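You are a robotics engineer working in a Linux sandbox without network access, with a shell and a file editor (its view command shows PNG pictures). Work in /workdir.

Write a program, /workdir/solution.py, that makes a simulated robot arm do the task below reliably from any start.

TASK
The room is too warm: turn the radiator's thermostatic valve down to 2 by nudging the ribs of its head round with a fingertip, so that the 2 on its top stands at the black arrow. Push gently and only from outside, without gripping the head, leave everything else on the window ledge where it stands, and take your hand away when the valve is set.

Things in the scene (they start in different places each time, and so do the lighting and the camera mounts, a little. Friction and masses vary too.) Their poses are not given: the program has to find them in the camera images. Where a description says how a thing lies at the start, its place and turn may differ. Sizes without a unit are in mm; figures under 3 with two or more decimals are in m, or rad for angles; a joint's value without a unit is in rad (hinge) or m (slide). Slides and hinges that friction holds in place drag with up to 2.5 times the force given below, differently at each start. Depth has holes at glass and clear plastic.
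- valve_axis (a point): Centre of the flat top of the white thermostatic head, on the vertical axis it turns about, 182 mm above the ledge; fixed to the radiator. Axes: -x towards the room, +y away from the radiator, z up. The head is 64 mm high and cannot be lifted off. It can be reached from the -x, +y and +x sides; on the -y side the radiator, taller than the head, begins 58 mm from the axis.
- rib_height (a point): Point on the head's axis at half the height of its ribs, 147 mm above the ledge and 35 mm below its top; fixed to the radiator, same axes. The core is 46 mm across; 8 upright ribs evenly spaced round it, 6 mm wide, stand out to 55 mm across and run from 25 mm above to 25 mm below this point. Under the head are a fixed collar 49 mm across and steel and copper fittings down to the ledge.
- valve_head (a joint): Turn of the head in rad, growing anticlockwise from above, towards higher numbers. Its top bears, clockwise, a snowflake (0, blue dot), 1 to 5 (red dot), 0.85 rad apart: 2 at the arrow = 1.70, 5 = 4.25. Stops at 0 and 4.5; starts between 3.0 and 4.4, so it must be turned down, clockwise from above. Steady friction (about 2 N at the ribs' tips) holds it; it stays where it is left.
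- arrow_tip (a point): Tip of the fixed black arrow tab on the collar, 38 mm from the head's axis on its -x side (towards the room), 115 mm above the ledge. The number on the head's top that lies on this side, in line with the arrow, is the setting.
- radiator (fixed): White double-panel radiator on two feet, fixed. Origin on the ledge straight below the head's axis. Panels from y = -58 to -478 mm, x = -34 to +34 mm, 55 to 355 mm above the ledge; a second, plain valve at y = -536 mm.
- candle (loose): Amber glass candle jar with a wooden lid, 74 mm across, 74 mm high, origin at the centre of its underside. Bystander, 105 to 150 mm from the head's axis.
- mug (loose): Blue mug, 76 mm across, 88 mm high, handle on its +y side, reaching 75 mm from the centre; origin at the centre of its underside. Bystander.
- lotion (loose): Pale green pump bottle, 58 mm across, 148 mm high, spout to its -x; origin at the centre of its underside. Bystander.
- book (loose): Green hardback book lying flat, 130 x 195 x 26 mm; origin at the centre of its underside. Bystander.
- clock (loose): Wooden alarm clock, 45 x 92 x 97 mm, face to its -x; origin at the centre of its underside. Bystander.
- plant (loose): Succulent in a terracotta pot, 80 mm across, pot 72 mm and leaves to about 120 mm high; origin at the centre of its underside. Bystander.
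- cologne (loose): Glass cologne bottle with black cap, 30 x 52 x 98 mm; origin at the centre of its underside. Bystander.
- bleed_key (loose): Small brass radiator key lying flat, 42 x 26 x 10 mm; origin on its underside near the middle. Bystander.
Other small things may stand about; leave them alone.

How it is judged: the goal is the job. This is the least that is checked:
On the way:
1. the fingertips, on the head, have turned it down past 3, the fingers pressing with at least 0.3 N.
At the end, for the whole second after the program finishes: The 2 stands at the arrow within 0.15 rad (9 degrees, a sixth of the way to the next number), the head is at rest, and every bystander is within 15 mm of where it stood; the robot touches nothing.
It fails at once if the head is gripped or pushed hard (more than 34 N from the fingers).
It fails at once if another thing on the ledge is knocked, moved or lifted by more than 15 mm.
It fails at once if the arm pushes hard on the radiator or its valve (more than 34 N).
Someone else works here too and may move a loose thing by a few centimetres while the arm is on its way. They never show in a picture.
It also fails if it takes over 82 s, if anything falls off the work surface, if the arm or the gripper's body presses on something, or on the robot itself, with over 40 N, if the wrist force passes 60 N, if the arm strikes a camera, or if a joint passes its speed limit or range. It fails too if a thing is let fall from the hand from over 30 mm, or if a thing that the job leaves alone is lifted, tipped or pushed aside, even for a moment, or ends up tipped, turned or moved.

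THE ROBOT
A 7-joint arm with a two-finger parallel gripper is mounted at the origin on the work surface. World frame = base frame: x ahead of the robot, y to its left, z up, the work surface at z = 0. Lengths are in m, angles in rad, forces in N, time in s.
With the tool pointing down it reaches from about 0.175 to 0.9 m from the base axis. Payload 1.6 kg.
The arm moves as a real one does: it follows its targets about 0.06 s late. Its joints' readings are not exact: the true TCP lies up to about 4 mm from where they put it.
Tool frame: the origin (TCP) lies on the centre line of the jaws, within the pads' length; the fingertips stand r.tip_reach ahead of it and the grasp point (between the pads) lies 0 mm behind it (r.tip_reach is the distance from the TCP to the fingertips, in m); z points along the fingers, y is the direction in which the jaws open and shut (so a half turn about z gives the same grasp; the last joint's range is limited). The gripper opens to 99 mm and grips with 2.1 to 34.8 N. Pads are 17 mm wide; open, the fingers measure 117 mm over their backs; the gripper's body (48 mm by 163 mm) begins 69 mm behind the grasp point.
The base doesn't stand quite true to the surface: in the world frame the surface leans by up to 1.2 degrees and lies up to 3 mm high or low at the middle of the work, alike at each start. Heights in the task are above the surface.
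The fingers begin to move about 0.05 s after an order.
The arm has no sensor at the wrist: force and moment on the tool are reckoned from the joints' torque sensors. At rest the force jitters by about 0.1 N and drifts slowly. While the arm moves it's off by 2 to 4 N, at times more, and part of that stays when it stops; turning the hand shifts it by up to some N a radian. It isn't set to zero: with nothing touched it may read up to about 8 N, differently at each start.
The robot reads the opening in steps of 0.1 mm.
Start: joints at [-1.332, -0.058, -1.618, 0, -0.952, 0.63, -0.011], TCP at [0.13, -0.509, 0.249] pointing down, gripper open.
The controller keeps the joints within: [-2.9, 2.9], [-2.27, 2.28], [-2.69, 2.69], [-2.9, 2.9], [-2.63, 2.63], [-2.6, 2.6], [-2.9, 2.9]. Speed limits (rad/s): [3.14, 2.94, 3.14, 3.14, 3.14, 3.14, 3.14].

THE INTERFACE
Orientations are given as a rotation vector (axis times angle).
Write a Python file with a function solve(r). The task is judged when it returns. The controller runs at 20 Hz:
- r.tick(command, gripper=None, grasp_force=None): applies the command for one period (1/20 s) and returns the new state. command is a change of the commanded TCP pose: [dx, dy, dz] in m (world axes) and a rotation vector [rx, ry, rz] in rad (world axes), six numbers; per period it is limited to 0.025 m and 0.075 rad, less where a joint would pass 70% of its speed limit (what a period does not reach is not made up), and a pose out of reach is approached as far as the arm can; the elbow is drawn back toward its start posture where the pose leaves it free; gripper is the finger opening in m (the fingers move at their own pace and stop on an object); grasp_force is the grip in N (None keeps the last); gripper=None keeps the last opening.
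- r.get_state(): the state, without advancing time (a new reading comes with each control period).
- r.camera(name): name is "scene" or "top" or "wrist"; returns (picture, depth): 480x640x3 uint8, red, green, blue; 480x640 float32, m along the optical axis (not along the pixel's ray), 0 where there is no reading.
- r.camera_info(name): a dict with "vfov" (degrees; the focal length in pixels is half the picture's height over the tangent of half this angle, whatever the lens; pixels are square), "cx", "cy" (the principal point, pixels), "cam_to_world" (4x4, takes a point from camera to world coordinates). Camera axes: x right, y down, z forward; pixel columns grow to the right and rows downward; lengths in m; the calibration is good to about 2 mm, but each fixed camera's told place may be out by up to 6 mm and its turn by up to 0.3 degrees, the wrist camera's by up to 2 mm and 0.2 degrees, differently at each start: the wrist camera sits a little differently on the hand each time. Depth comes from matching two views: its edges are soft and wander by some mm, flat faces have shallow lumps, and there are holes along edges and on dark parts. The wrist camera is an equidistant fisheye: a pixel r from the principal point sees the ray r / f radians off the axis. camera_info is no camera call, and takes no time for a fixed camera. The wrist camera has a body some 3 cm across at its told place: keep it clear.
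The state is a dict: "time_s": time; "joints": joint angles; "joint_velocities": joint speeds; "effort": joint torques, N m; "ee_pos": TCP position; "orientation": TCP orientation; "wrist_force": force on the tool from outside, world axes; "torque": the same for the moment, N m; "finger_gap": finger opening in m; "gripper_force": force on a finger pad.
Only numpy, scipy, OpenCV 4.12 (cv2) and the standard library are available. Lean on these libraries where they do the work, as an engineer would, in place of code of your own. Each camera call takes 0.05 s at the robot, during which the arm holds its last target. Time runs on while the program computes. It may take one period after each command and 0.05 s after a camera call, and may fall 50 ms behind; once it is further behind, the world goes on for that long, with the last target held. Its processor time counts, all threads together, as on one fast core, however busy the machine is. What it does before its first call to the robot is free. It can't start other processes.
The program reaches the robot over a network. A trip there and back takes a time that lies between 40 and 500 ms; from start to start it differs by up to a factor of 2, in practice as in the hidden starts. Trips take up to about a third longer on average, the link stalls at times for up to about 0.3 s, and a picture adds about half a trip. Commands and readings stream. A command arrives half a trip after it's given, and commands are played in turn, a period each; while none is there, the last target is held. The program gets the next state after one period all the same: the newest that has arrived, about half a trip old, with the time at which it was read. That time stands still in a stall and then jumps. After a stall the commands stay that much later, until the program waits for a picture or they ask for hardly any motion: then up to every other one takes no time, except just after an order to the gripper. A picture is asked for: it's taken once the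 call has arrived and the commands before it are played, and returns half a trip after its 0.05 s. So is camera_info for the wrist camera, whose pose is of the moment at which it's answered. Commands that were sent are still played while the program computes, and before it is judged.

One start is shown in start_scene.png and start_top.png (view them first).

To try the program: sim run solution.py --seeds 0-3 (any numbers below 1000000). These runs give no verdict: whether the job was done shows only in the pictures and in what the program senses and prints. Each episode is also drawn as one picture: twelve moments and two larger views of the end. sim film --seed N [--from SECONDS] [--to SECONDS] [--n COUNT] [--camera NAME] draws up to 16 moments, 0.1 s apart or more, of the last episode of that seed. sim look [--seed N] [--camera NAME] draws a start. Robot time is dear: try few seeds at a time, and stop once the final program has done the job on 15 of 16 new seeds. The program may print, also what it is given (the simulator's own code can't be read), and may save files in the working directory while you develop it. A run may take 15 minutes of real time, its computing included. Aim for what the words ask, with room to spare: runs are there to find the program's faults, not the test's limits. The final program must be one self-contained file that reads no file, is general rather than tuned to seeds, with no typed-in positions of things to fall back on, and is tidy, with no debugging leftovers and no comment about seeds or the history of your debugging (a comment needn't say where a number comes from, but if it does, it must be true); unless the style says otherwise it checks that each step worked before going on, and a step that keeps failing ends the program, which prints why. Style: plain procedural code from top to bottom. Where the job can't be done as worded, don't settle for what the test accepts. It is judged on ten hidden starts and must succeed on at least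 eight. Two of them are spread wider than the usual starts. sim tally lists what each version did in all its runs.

View /workdir/start_scene.png

View /workdir/start_top.png

```bash
cd /workdir; ls -la; sim --help; sim run --help; sim look --help; sim film --help; nproc
```

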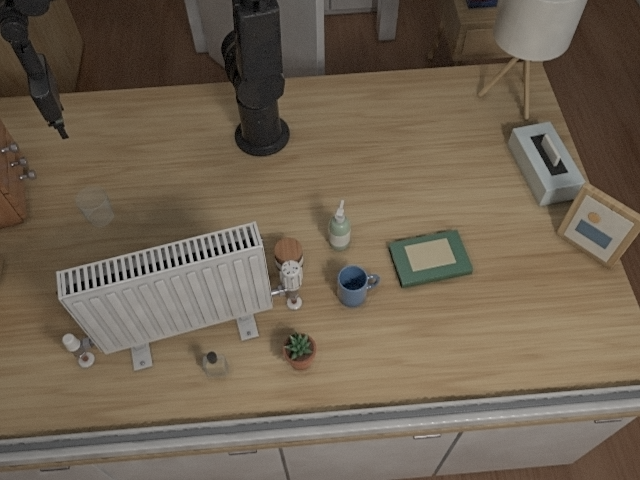

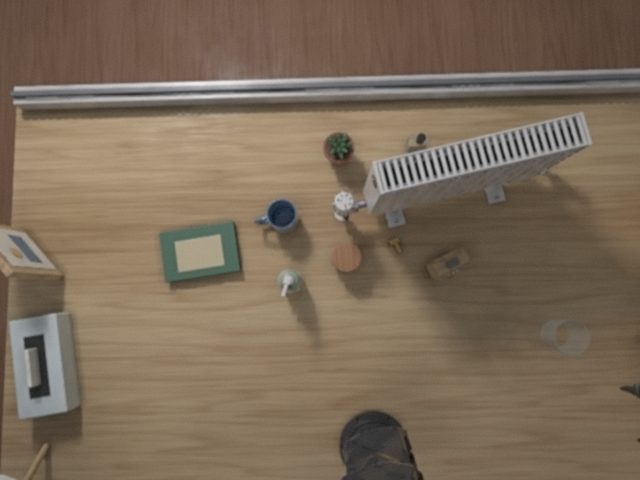

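```text
total 768
drwxr-xr-x  3 agent agent   4096 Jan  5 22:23 .
drwxr-xr-x 23 root  root    4096 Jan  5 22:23 ..
drwxr-xr-x  2 agent agent   4096 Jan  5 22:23 pics
-rw-r--r--  1 agent agent 411372 Jan  1  1970 start_scene.png
-rw-r--r--  1 agent agent 359593 Jan  1  1970 start_top.png
usage: sim [-h] {run,look,film,tally} ...

positional arguments:
  {run,look,film,tally}

options:
  -h, --help            show this help message and exit
usage: sim run [-h] [--seeds SEEDS] [--film] program

positional arguments:
  program

options:
  -h, --help     show this help message and exit
  --seeds SEEDS
  --film
usage: sim look [-h] [--seed SEED] [--camera CAMERA]

options:
  -h, --help       show this help message and exit
  --seed SEED
  --camera CAMERA
usage: sim film [-h] [--seed SEED] [--from START] [--to STOP] [--n N]
                [--camera CAMERA]

options:
  -h, --help       show this help message and exit
  --seed SEED
  --from START
  --to STOP
  --n N
  --camera CAMERA
4
```

```bash
cd /workdir; mkdir -p d; cat > g0.py <<'E'
import numpy as np, pickle, time, os
def solve(r):
    o={'s':r.get_state(),'tip':r.tip_reach}
    for c in ('scene','top','wrist'):
        o[c]=r.camera(c)+(r.camera_info(c),)
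    np.set_printoptions(precision=4,suppress=True)
    print(o['s'],o['tip'],[o[c][2] for c in ('scene','top','wrist')], r.get_state()['time_s'])
    pickle.dump(o,open('d/g0_%d.pkl'%(time.time()*1000%1e8),'wb'))
E
sim run g0.py --seeds 0-5; ls d pics
```

```text
seed 0: ran (1.72 s)
  peaks (forces smoothed over 0.04 s; joint_speed as a share of its limit): {'wrist_N': 0.02, 'joint_speed': 0.0}
  printed:
    {'time_s': 0.0, 'joints': array([-1.3323, -0.0572, -1.6185,  0.0001, -0.952 ,  0.6298, -0.0113]), 'joint_velocities': array([-0.0021, -0.0008, -0.0017, -0.0003,  0.0014,  0.0035,  0.0003]), 'effort': array([ -1.5827, -20.8208,  23.7676,  -1.836 ,   2.4438,  -0.4808,
            -0.0853]), 'ee_pos': array([ 0.1297, -0.5083,  0.2489]), 'orientation': array([-1.9268, -2.48  , -0.0014]), 'wrist_force': array([ 2.0099,  2.2623, -3.6873]), 'torque': array([ 0.3809, -0.5228, -0.1143]), 'gripper_force': 0.0, 'finger_gap': 0.09912} 0.011 [{'vfov': 42.439506692881345, 'cx': 319.31566103829357, 'cy': 246.88392018820434, 'cam_to_world': array([[ 0.0163,  0.8639, -0.5034,  1.2796],
           [ 0.9998, -0.0071,  0.0202,  0.099 ],
           [ 0.0138, -0.5036, -0.8638,  1.4775],
           [ 0.    ,  0.    ,  0.    ,  1.    ]])}, {'vfov': 51.67437507364007, 'cx': 316.52126979367455, 'cy': 240.2800075936692, 'cam_to_world': array([[-0.0073, -0.9925,  0.1224,  0.363 ],
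           [-1.    ,  0.008 ,  0.0054,  0.1063],
           [-0.0064, -0.1224, -0.9925,  1.2708],
           [ 0.    ,  0.    ,  0.    ,  1.    ]])}, {'vfov': 65.70646984690485, 'cx': 322.10903433649605, 'cy': 239.23752435169632, 'cam_to_world': array([[-0.9689, -0.2363, -0.0736,  0.1696],
           [-0.2475,  0.9267,  0.2828, -0.579 ],
           [ 0.0014,  0.2922, -0.9564,  0.3878],
           [ 0.    ,  0.    ,  0.    ,  1.    ]])}] 0.4083
seed 1: ran (1.69 s)
  peaks (forces smoothed over 0.04 s; joint_speed as a share of its limit): {'wrist_N': 0.02, 'joint_speed': 0.0}
  printed:
    {'time_s': 0.0, 'joints': array([-1.3323, -0.0572, -1.6185,  0.0001, -0.9519,  0.6298, -0.0113]), 'joint_velocities': array([-0.0018,  0.    ,  0.0024,  0.0016,  0.0017,  0.0019,  0.001 ]), 'effort': array([  0.1078, -19.5956,  20.7621,  -0.347 ,   0.6933,   0.5691,
             0.0237]), 'ee_pos': array([ 0.1297, -0.5083,  0.2488]), 'orientation': array([-1.9267, -2.48  , -0.0015]), 'wrist_force': array([-0.1053, -3.298 , -0.9816]), 'torque': array([-0.1636, -0.0018,  0.0014]), 'gripper_force': 0.0, 'finger_gap': 0.09912} 0.011 [{'vfov': 42.439506692881345, 'cx': 319.31566103829357, 'cy': 246.88392018820434, 'cam_to_world': array([[ 0.0513,  0.8579, -0.5112,  1.283 ],
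           [ 0.9986, -0.0361,  0.0395,  0.0779],
           [ 0.0154, -0.5125, -0.8586,  1.439 ],
           [ 0.    ,  0.    ,  0.    ,  1.    ]])}, {'vfov': 51.67437507364007, 'cx': 316.52126979367455, 'cy': 240.2800075936692, 'cam_to_world': array([[-0.02  , -0.9911,  0.1316,  0.3452],
           [-0.9997,  0.0213,  0.0089,  0.1167],
           [-0.0116, -0.1314, -0.9913,  1.2916],
           [ 0.    ,  0.    ,  0.    ,  1.    ]])}, {'vfov': 65.70646984690485, 'cx': 322.10903433649605, 'cy': 239.23752435169632, 'cam_to_world': array([[-0.9689, -0.2363, -0.0736,  0.1696],
           [-0.2475,  0.9267,  0.2828, -0.579 ],
           [ 0.0014,  0.2922, -0.9564,  0.3878],
           [ 0.    ,  0.    ,  0.    ,  1.    ]])}] 0.375
seed 2: ran (1.82 s)
  peaks (forces smoothed over 0.04 s; joint_speed as a share of its limit): {'wrist_N': 0.02, 'joint_speed': 0.0}
  printed:
    {'time_s': 0.0, 'joints': array([-1.3323, -0.0572, -1.6185,  0.0001, -0.952 ,  0.6298, -0.0113]), 'joint_velocities': array([ 0.0014,  0.0009,  0.0014, -0.0019,  0.0015,  0.0008,  0.0003]), 'effort': array([ -0.2314, -20.7439,  22.9432,  -0.3399,   1.748 ,  -0.0061,
            -0.0268]), 'ee_pos': array([ 0.1297, -0.5083,  0.2488]), 'orientation': array([-1.9267, -2.48  , -0.0015]), 'wrist_force': array([-0.1646, -0.3185, -3.4681]), 'torque': array([-0.0279,  0.2601, -0.0244]), 'gripper_force': 0.0, 'finger_gap': 0.09912} 0.011 [{'vfov': 42.439506692881345, 'cx': 319.31566103829357, 'cy': 246.88392018820434, 'cam_to_world': array([[ 0.0179,  0.8623, -0.5061,  1.2992],
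           [ 0.9998, -0.0162,  0.0078,  0.1052],
           [-0.0015, -0.5062, -0.8624,  1.4636],
           [ 0.    ,  0.    ,  0.    ,  1.    ]])}, {'vfov': 51.67437507364007, 'cx': 316.52126979367455, 'cy': 240.2800075936692, 'cam_to_world': array([[ 0.0142, -0.9918,  0.1272,  0.3566],
           [-0.9997, -0.0164, -0.0162,  0.1336],
           [ 0.0181, -0.127 , -0.9917,  1.2973],
           [ 0.    ,  0.    ,  0.    ,  1.    ]])}, {'vfov': 65.70646984690485, 'cx': 322.10903433649605, 'cy': 239.23752435169632, 'cam_to_world': array([[-0.9689, -0.2363, -0.0736,  0.1696],
           [-0.2475,  0.9267,  0.2828, -0.579 ],
           [ 0.0014,  0.2922, -0.9564,  0.3878],
           [ 0.    ,  0.    ,  0.    ,  1.    ]])}] 0.5
seed 3: ran (1.8 s)
  peaks (forces smoothed over 0.04 s; joint_speed as a share of its limit): {'wrist_N': 0.02, 'joint_speed': 0.0}
  printed:
    {'time_s': 0.0, 'joints': array([-1.3323, -0.0572, -1.6185,  0.0001, -0.9519,  0.6298, -0.0113]), 'joint_velocities': array([ 0.0003,  0.0013, -0.0004, -0.0014,  0.0004, -0.0011,  0.    ]), 'effort': array([ -1.1084, -18.039 ,  20.3992,  -1.1158,   1.5681,  -0.1349,
            -0.0292]), 'ee_pos': array([ 0.1297, -0.5083,  0.2488]), 'orientation': array([-1.9267, -2.48  , -0.0015]), 'wrist_force': array([1.4148, 0.7514, 1.6109]), 'torque': array([ 0.1122, -0.0905, -0.0641]), 'gripper_force': 0.0, 'finger_gap': 0.09912} 0.011 [{'vfov': 42.439506692881345, 'cx': 319.31566103829357, 'cy': 246.88392018820434, 'cam_to_world': array([[ 0.0227,  0.8628, -0.5051,  1.2984],
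           [ 0.9997, -0.0177,  0.0148,  0.0898],
           [ 0.0038, -0.5053, -0.8629,  1.4648],
           [ 0.    ,  0.    ,  0.    ,  1.    ]])}, {'vfov': 51.67437507364007, 'cx': 316.52126979367455, 'cy': 240.2800075936692, 'cam_to_world': array([[ 0.0235, -0.995 ,  0.0973,  0.3696],
           [-0.9996, -0.0219,  0.0181,  0.1168],
           [-0.0159, -0.0977, -0.9951,  1.2982],
           [ 0.    ,  0.    ,  0.    ,  1.    ]])}, {'vfov': 65.70646984690485, 'cx': 322.10903433649605, 'cy': 239.23752435169632, 'cam_to_world': array([[-0.9689, -0.2363, -0.0736,  0.1696],
           [-0.2475,  0.9267,  0.2828, -0.579 ],
           [ 0.0014,  0.2922, -0.9564,  0.3878],
           [ 0.    ,  0.    ,  0.    ,  1.    ]])}] 0.4667
seed 4: ran (1.72 s)
  peaks (forces smoothed over 0.04 s; joint_speed as a share of its limit): {'wrist_N': 0.02, 'joint_speed': 0.0}
  printed:
    {'time_s': 0.0, 'joints': array([-1.3323, -0.0572, -1.6185,  0.0001, -0.9519,  0.6298, -0.0113]), 'joint_velocities': array([-0.0006, -0.0008, -0.0009,  0.0002,  0.0012, -0.0002,  0.    ]), 'effort': array([  2.2046, -19.4094,  21.6395,   1.1564,   1.6161,  -0.0191,
            -0.2213]), 'ee_pos': array([ 0.1297, -0.5083,  0.2488]), 'orientation': array([-1.9267, -2.4801, -0.0015]), 'wrist_force': array([-4.3797, -1.0551, -0.9289]), 'torque': array([-0.1175,  0.7013, -0.2004]), 'gripper_force': 0.0, 'finger_gap': 0.09912} 0.011 [{'vfov': 42.439506692881345, 'cx': 319.31566103829357, 'cy': 246.88392018820434, 'cam_to_world': array([[ 0.0289,  0.853 , -0.5212,  1.2959],
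           [ 0.9996, -0.0226,  0.0183,  0.1149],
           [ 0.0038, -0.5215, -0.8532,  1.4646],
           [ 0.    ,  0.    ,  0.    ,  1.    ]])}, {'vfov': 51.67437507364007, 'cx': 316.52126979367455, 'cy': 240.2800075936692, 'cam_to_world': array([[ 0.0123, -0.9908,  0.1344,  0.3462],
           [-0.9997, -0.0092,  0.0237,  0.1036],
           [-0.0223, -0.1347, -0.9906,  1.2949],
           [ 0.    ,  0.    ,  0.    ,  1.    ]])}, {'vfov': 65.70646984690485, 'cx': 322.10903433649605, 'cy': 239.23752435169632, 'cam_to_world': array([[-0.9689, -0.2363, -0.0736,  0.1696],
           [-0.2475,  0.9267,  0.2828, -0.579 ],
           [ 0.0014,  0.2922, -0.9564,  0.3878],
           [ 0.    ,  0.    ,  0.    ,  1.    ]])}] 0.3917
seed 5: ran (1.85 s)
  peaks (forces smoothed over 0.04 s; joint_speed as a share of its limit): {'wrist_N': 0.02, 'joint_speed': 0.0}
  printed:
    {'time_s': 0.0, 'joints': array([-1.3323, -0.0572, -1.6185,  0.    , -0.9519,  0.6298, -0.0113]), 'joint_velocities': array([-0.001 , -0.0018,  0.0007, -0.0003,  0.0014, -0.0025, -0.0013]), 'effort': array([ -0.2641, -18.9337,  20.341 ,  -0.3999,   0.3781,   0.9061,
             0.3317]), 'ee_pos': array([ 0.1297, -0.5083,  0.2489]), 'orientation': array([-1.9267, -2.4801, -0.0014]), 'wrist_force': array([-0.1481, -2.4187, -0.7137]), 'torque': array([-0.6312, -0.0467,  0.2988]), 'gripper_force': 0.0, 'finger_gap': 0.09912} 0.011 [{'vfov': 42.439506692881345, 'cx': 319.31566103829357, 'cy': 246.88392018820434, 'cam_to_world': array([[ 0.0075,  0.8643, -0.5029,  1.2862],
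           [ 0.9998,  0.0029,  0.0199,  0.0869],
           [ 0.0186, -0.503 , -0.8641,  1.4634],
           [ 0.    ,  0.    ,  0.    ,  1.    ]])}, {'vfov': 51.67437507364007, 'cx': 316.52126979367455, 'cy': 240.2800075936692, 'cam_to_world': array([[-0.0164, -0.9929,  0.1178,  0.3553],
           [-0.9998,  0.0152, -0.0104,  0.1286],
           [ 0.0085, -0.1179, -0.993 ,  1.283 ],
           [ 0.    ,  0.    ,  0.    ,  1.    ]])}, {'vfov': 65.70646984690485, 'cx': 322.10903433649605, 'cy': 239.23752435169632, 'cam_to_world': array([[-0.9689, -0.2363, -0.0736,  0.1696],
           [-0.2475,  0.9267,  0.2828, -0.579 ],
           [ 0.0014,  0.2922, -0.9564,  0.3878],
           [ 0.    ,  0.    ,  0.    ,  1.    ]])}] 0.5333
6 run
d:
g0_87872524.pkl
g0_87872573.pkl
g0_87872598.pkl
g0_87872606.pkl
g0_87876137.pkl

pics:
```

```bash
cd /workdir; ls . pics; cat > v0.py <<'E'
import numpy as np,pickle,glob,cv2
def cloud(d,i,fish=False):
    f=240/np.tan(np.radians(i['vfov'])/2)
    v,u=np.mgrid[:480,:640]; x=(u-i['cx'])/f;y=(v-i['cy'])/f
    if fish:
        r=np.hypot(x,y)+1e-9;k=np.tan(r)/r;x=x*k;y=y*k
    P=np.stack([x*d,y*d,d],-1);T=i['cam_to_world']
    return P@T[:3,:3].T+T[:3,3]
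if __name__=='__main__':
  rows=[]
  for f in sorted(glob.glob('d/g0*')):
    o=pickle.load(open(f,'rb'));row=[]
    for c in('scene','top'):
        im,d,i=o[c];P=cloud(d,i)
        h=cv2.applyColorMap(np.clip(P[...,2]/.4*255,0,255).astype('u1'),cv2.COLORMAP_TURBO);h[d==0]=0
        row+=[im[...,::-1],h]
    rows.append(np.hstack(row))
  cv2.imwrite('a.png',cv2.resize(np.vstack(rows),None,fx=.75,fy=.75,interpolation=cv2.INTER_AREA))
  cv2.imwrite('b.png',o['wrist'][0][...,::-1])
E
python3 v0.py
```

View /workdir/a.png

View /workdir/b.png

```text
.:
d
g0.py
pics
start_scene.png
start_top.png

pics:
```

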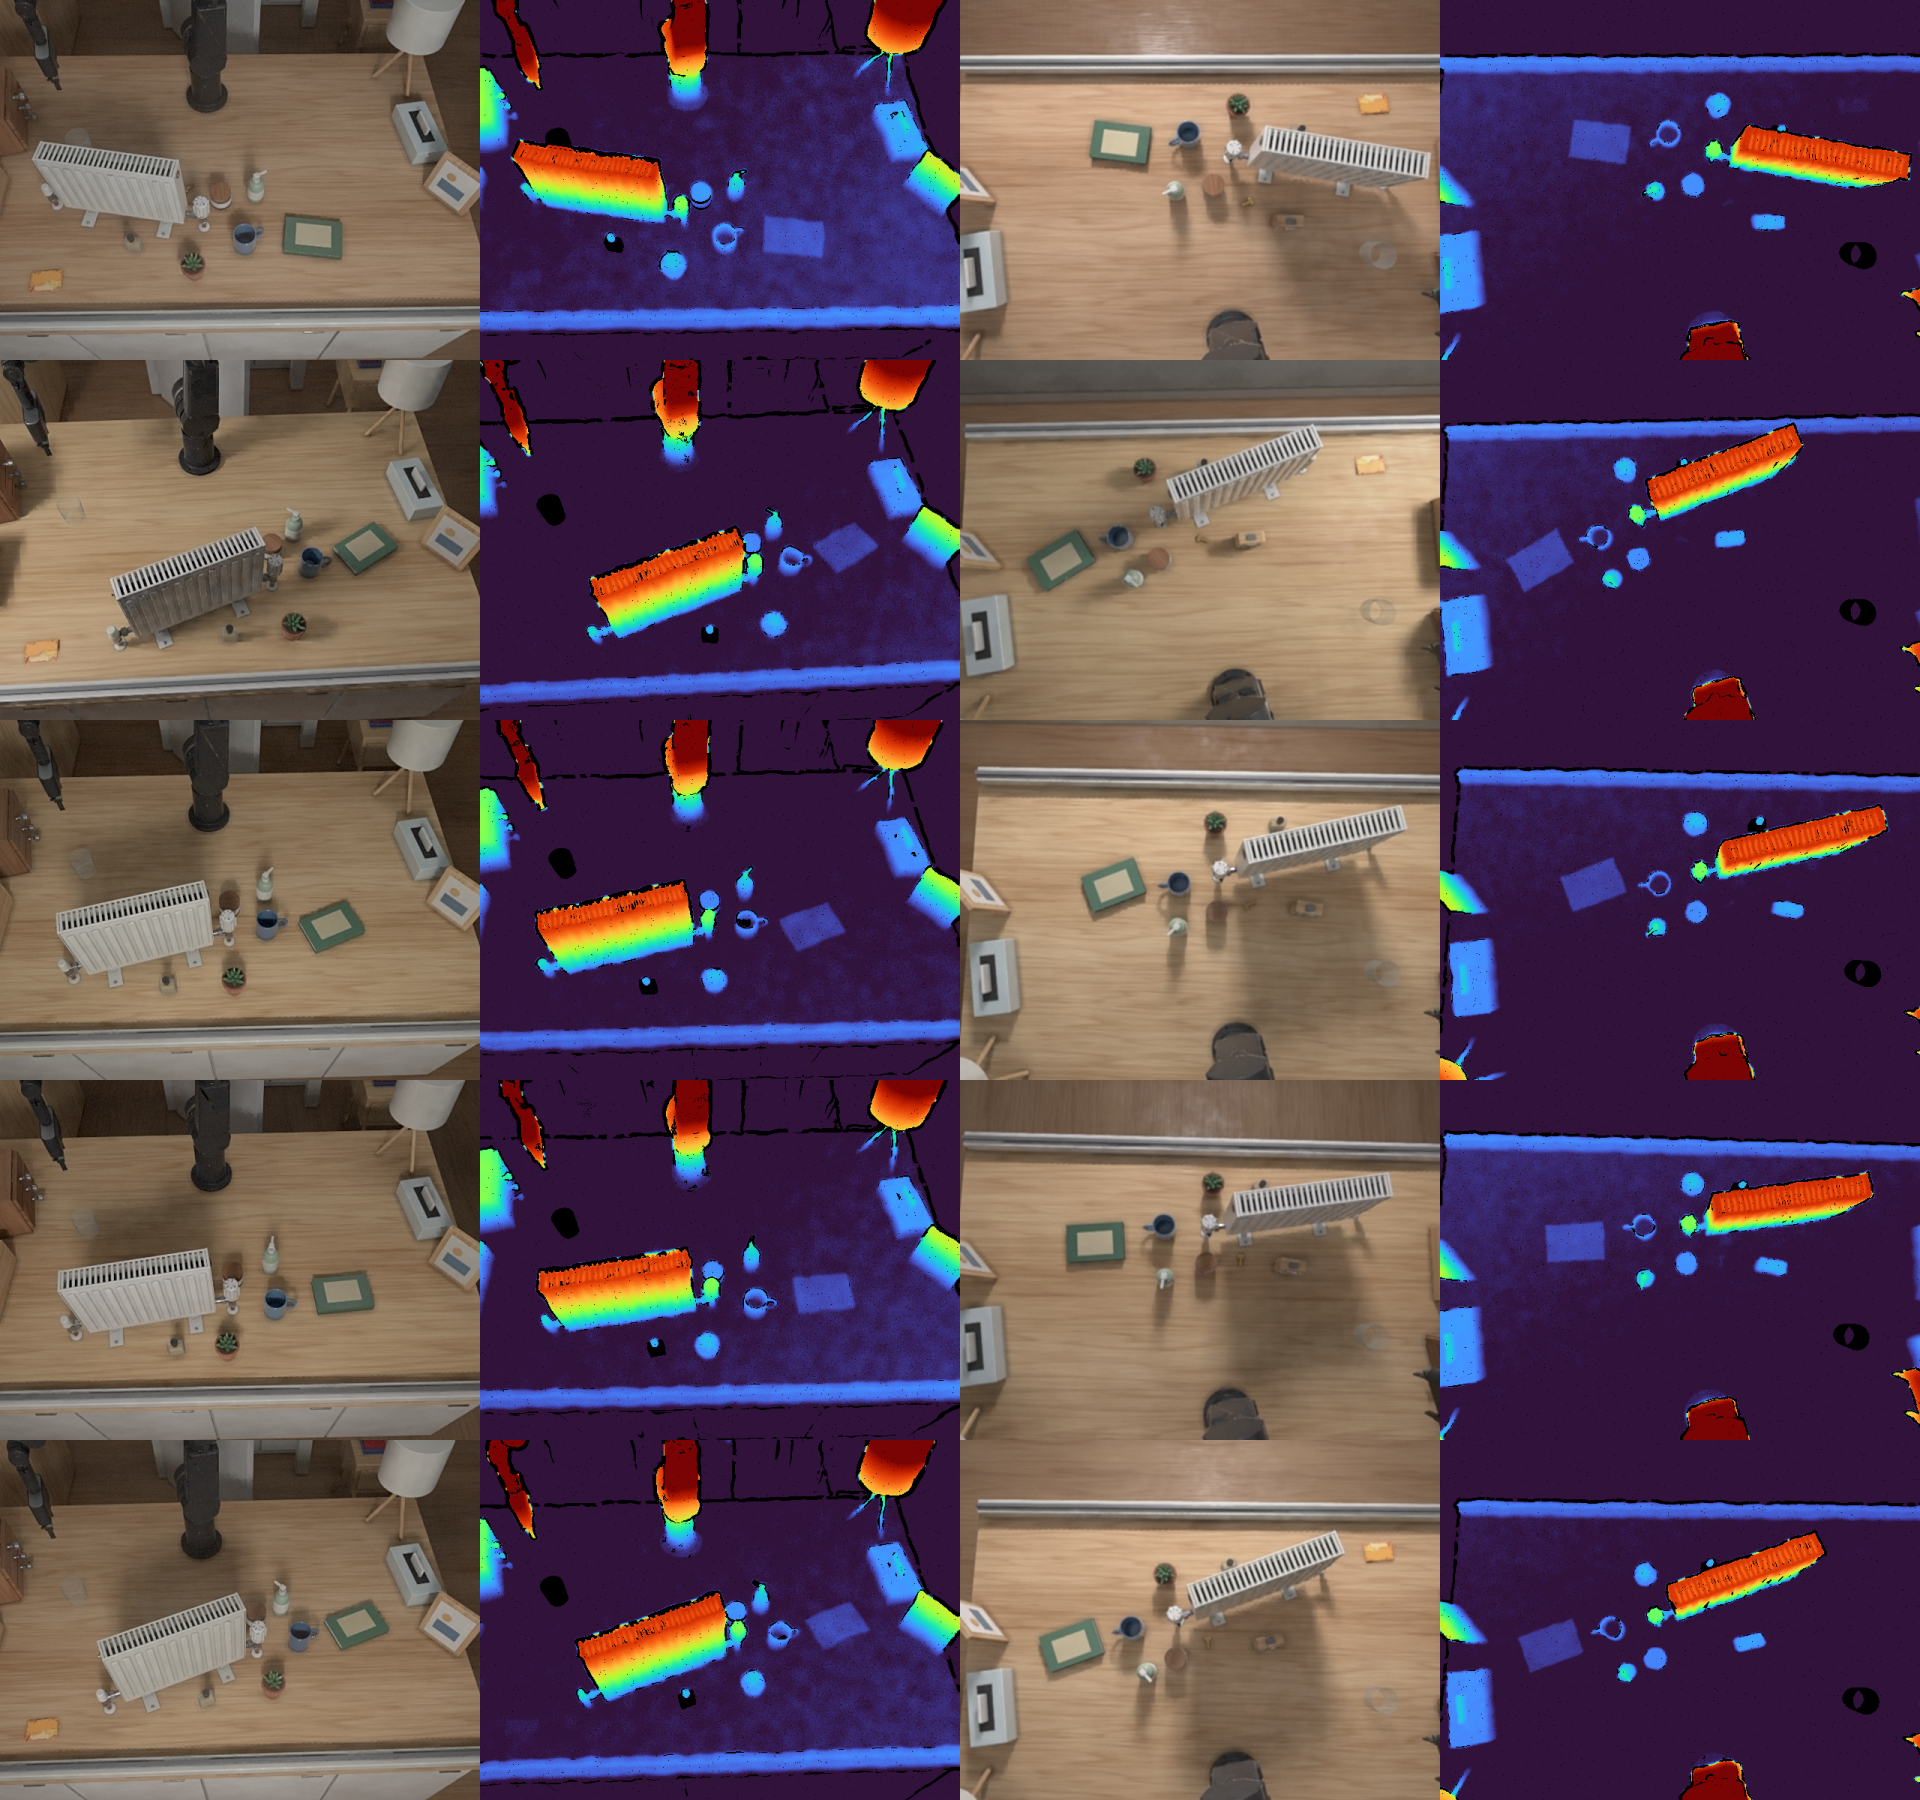

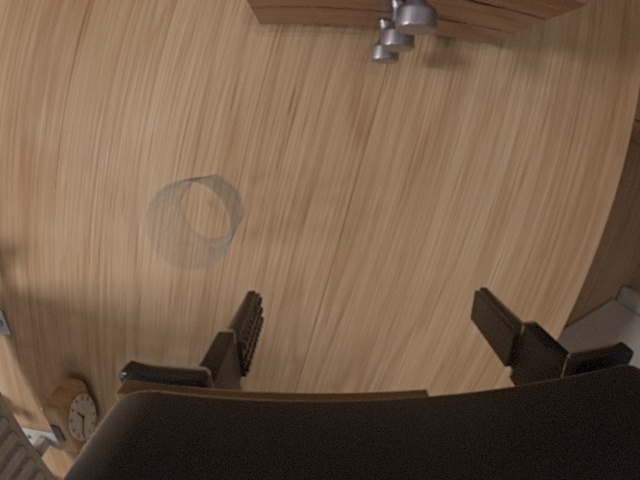

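```bash
cd /workdir; cat > g1.py <<'E'
import numpy as np, pickle, time, cv2
from scipy.spatial.transform import Rotation as Ro
def cloud(d,i,fish=False):
    f=240/np.tan(np.radians(i['vfov'])/2)
    v,u=np.mgrid[:480,:640]; x=(u-i['cx'])/f;y=(v-i['cy'])/f
    P=np.stack([x*d,y*d,d],-1);T=i['cam_to_world']
    return P@T[:3,:3].T+T[:3,3]
def down(yaw): return Ro.from_euler('z',yaw)*Ro.from_euler('x',np.pi)
def solve(r):
    im,d=r.camera('top');P=cloud(d,r.camera_info('top'))
    m=((abs(P[...,2]-.35)<.025)&(d>0)).astype('u1')
    n,l,st,_=cv2.connectedComponentsWithStats(cv2.morphologyEx(m,cv2.MORPH_CLOSE,np.ones((5,5))))
    k=1+st[1:,4].argmax();q=P[(l==k)&(m>0)][:,:2];c=q.mean(0)
    ey=np.linalg.svd(q-c,full_matrices=False)[2][0];ey*=np.sign(ey[1]);ex=np.array([ey[1],-ey[0]])
    a=c+ey*(np.percentile((q-c)@ey,99.5)+.058)
    h=P[(np.linalg.norm(P[...,:2]-a,axis=-1)<.035)&(abs(P[...,2]-.18)<.02)]
    yaw=np.arctan2(ex[1],ex[0]);print(a,h.mean(0),yaw)
    s=r.get_state();cp=s['ee_pos'].copy();cR=Ro.from_rotvec(s['orientation'])
    def go(p,R,T):
        nonlocal cp,cR
        n=int(T*20);w=(R*cR.inv()).as_rotvec();u=np.linspace(0,1,n+1);u=np.diff(u*u*(3-2*u))
        for k in u:r.tick(np.r_[(p-cp)*k,w*k],0.0,10)
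        cp=np.array(p);cR=R
        for k in range(12):s=r.tick(np.zeros(6))
        print(np.round(s['ee_pos']-cp,4),np.round((Ro.from_rotvec(s['orientation'])*R.inv()).as_rotvec(),4),np.round(s['joints'],2),np.round(s['wrist_force'],1))
    out=[]
    def snap():
        out.append({c:r.camera(c)+(r.camera_info(c),) for c in('wrist','scene','top')});out[-1]['s']=r.get_state();out[-1]['a']=(a,yaw)
    go(np.r_[cp[:2],.43],cR,1.2);snap()
    W=lambda x,y,z:np.r_[a+x*ex+y*ey,z]
    R=down(yaw-np.pi/2)
    go(np.array([.42,-.25,.43]),down(np.pi*.95),2)
    go(W(0,.06,.43),R,2.5);snap()
    go(W(0,.05,.26),R,1.5);snap()
    go(W(-.04,.02,.22),R,1);snap()
    go(W(-.05,.02,.17),R,1);snap()
    go(W(-.04,.04,.22),R,1)
    go(W(.04,.02,.22),R,1);snap()
    go(W(.05,.02,.17),R,1);snap()
    go(W(.05,.05,.25),R,1)
    pickle.dump(out,open('d/g1_%d.pkl'%(a[0]*1e5),'wb'))
E
sim run g1.py --seeds 0-1; ls d pics
```

```text
seed 0: ran (23.77 s)
  peaks (forces smoothed over 0.04 s; joint_speed as a share of its limit): {'wrist_N': 1.08, 'joint_speed': 0.2}
  printed:
    [0.59211713 0.00260724] [0.59258723 0.00370866 0.17735212] -0.17722756298096176
    [ 0.     -0.0001  0.0003] [-0.0002 -0.0001  0.0001] [-1.33 -0.05 -1.27  0.   -1.03  0.9  -0.01] [ 2.6  3.5 -5.1]
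    [-0.     -0.0005  0.0006] [-0.0004 -0.0013 -0.0001] [-0.55 -0.14 -1.35  0.   -1.06  0.87 -0.39] [-4.   0.7 -4.9]
    [ 0.     -0.0001  0.0008] [ 0.0016 -0.0006  0.0006] [ 0.09  0.15 -1.08  0.   -0.93  0.98 -1.3 ] [-0.4 -4.9 -4.5]
    [ 0.0002 -0.0004  0.0006] [ 0.0013 -0.0007 -0.    ] [ 0.07  0.13 -1.41  0.   -0.88  0.72 -1.32] [-1.8 -4.6 -3.8]
    [ 0.0001 -0.0005  0.0005] [ 0.0013 -0.0002 -0.0001] [ 0.04  0.04 -1.59  0.   -0.9   0.62 -1.35] [-1.7 -4.9 -4.6]
    [ 0.0002 -0.0004  0.0005] [ 0.0013 -0.0006  0.    ] [ 0.04  0.04 -1.67  0.   -0.87  0.55 -1.35] [-2.5 -5.  -4.1]
    [ 0.     -0.0004  0.0007] [ 0.0014 -0.0001  0.0001] [ 0.08  0.05 -1.57  0.   -0.9   0.62 -1.32] [-1.7 -4.9 -5. ]
    [ 0.0002 -0.0006  0.0015] [ 0.0014 -0.0016 -0.0002] [ 0.01  0.23 -1.38  0.   -0.84  0.69 -1.38] [-2.5 -4.7 -4.9]
    [ 0.0001 -0.0004  0.0005] [ 0.0014 -0.0005 -0.    ] [ 0.01  0.29 -1.41  0.   -0.8   0.64 -1.38] [-2.  -4.8 -3.6]
    [-0.0001 -0.0003  0.0006] [0.0014 0.     0.0002] [ 0.06  0.26 -1.29  0.   -0.84  0.75 -1.34] [-2.  -4.8 -4. ]
seed 1: ran (23.51 s)
  peaks (forces smoothed over 0.04 s; joint_speed as a share of its limit): {'wrist_N': 0.68, 'joint_speed': 0.22}
  printed:
    [0.57731517 0.24722276] [0.57563452 0.24963547 0.1775623 ] 0.3605605113333901
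    [ 0.     -0.0002  0.0004] [-0.0004 -0.0001  0.0001] [-1.33 -0.05 -1.27  0.   -1.03  0.9  -0.01] [ 0.7 -3.  -0.6]
    [-0.     -0.0004  0.0006] [-0.0004 -0.0013 -0.    ] [-0.55 -0.14 -1.35  0.   -1.06  0.87 -0.39] [ 0.1  0.6 -1.5]
    [-0.0002 -0.0004  0.0013] [ 0.002  -0.0003  0.0003] [ 0.49  0.22 -1.    0.   -0.9   1.02 -1.44] [-2.5  1.5 -0.2]
    [ 0.0002 -0.0004  0.0007] [ 0.0016 -0.     -0.    ] [ 0.47  0.21 -1.34  0.   -0.85  0.75 -1.46] [-3.1  1.4 -0.8]
    [ 0.0001 -0.0005  0.0006] [ 0.0013  0.0005 -0.0001] [ 0.43  0.12 -1.51  0.   -0.87  0.65 -1.5 ] [-3.   1.5  0. ]
    [ 0.0003 -0.0003  0.0006] [ 0.0016 -0.0002  0.    ] [ 0.43  0.12 -1.59  0.   -0.85  0.58 -1.5 ] [-4.4  2.5 -1.2]
    [-0.     -0.0004  0.0007] [0.0012 0.0006 0.0001] [ 0.46  0.12 -1.5   0.   -0.87  0.65 -1.47] [-4.5  1.  -0.7]
    [ 0.0002 -0.0005  0.0017] [ 0.0019 -0.0009 -0.0002] [ 0.42  0.32 -1.28  0.   -0.81  0.73 -1.51] [-3.6  3.4 -0.6]
    [ 0.0001 -0.0004  0.0005] [0.0014 0.0003 0.    ] [ 0.42  0.37 -1.32  0.   -0.77  0.68 -1.51] [-4.4  1.3 -1.1]
    [-0.0003 -0.0004  0.0006] [0.001  0.0012 0.0002] [ 0.46  0.34 -1.2   0.   -0.81  0.79 -1.47] [-3.8  1.8 -1.3]
seed 0 drawn, picture: /workdir/pics/film_8_0.png
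seed 1 drawn, picture: /workdir/pics/film_8_1.png
2 run
d:
g0_87872524.pkl
g0_87872573.pkl
g0_87872598.pkl
g0_87872606.pkl
g0_87876137.pkl
g1_57731.pkl
g1_59211.pkl

pics:
film_8_0.png
film_8_1.png
```

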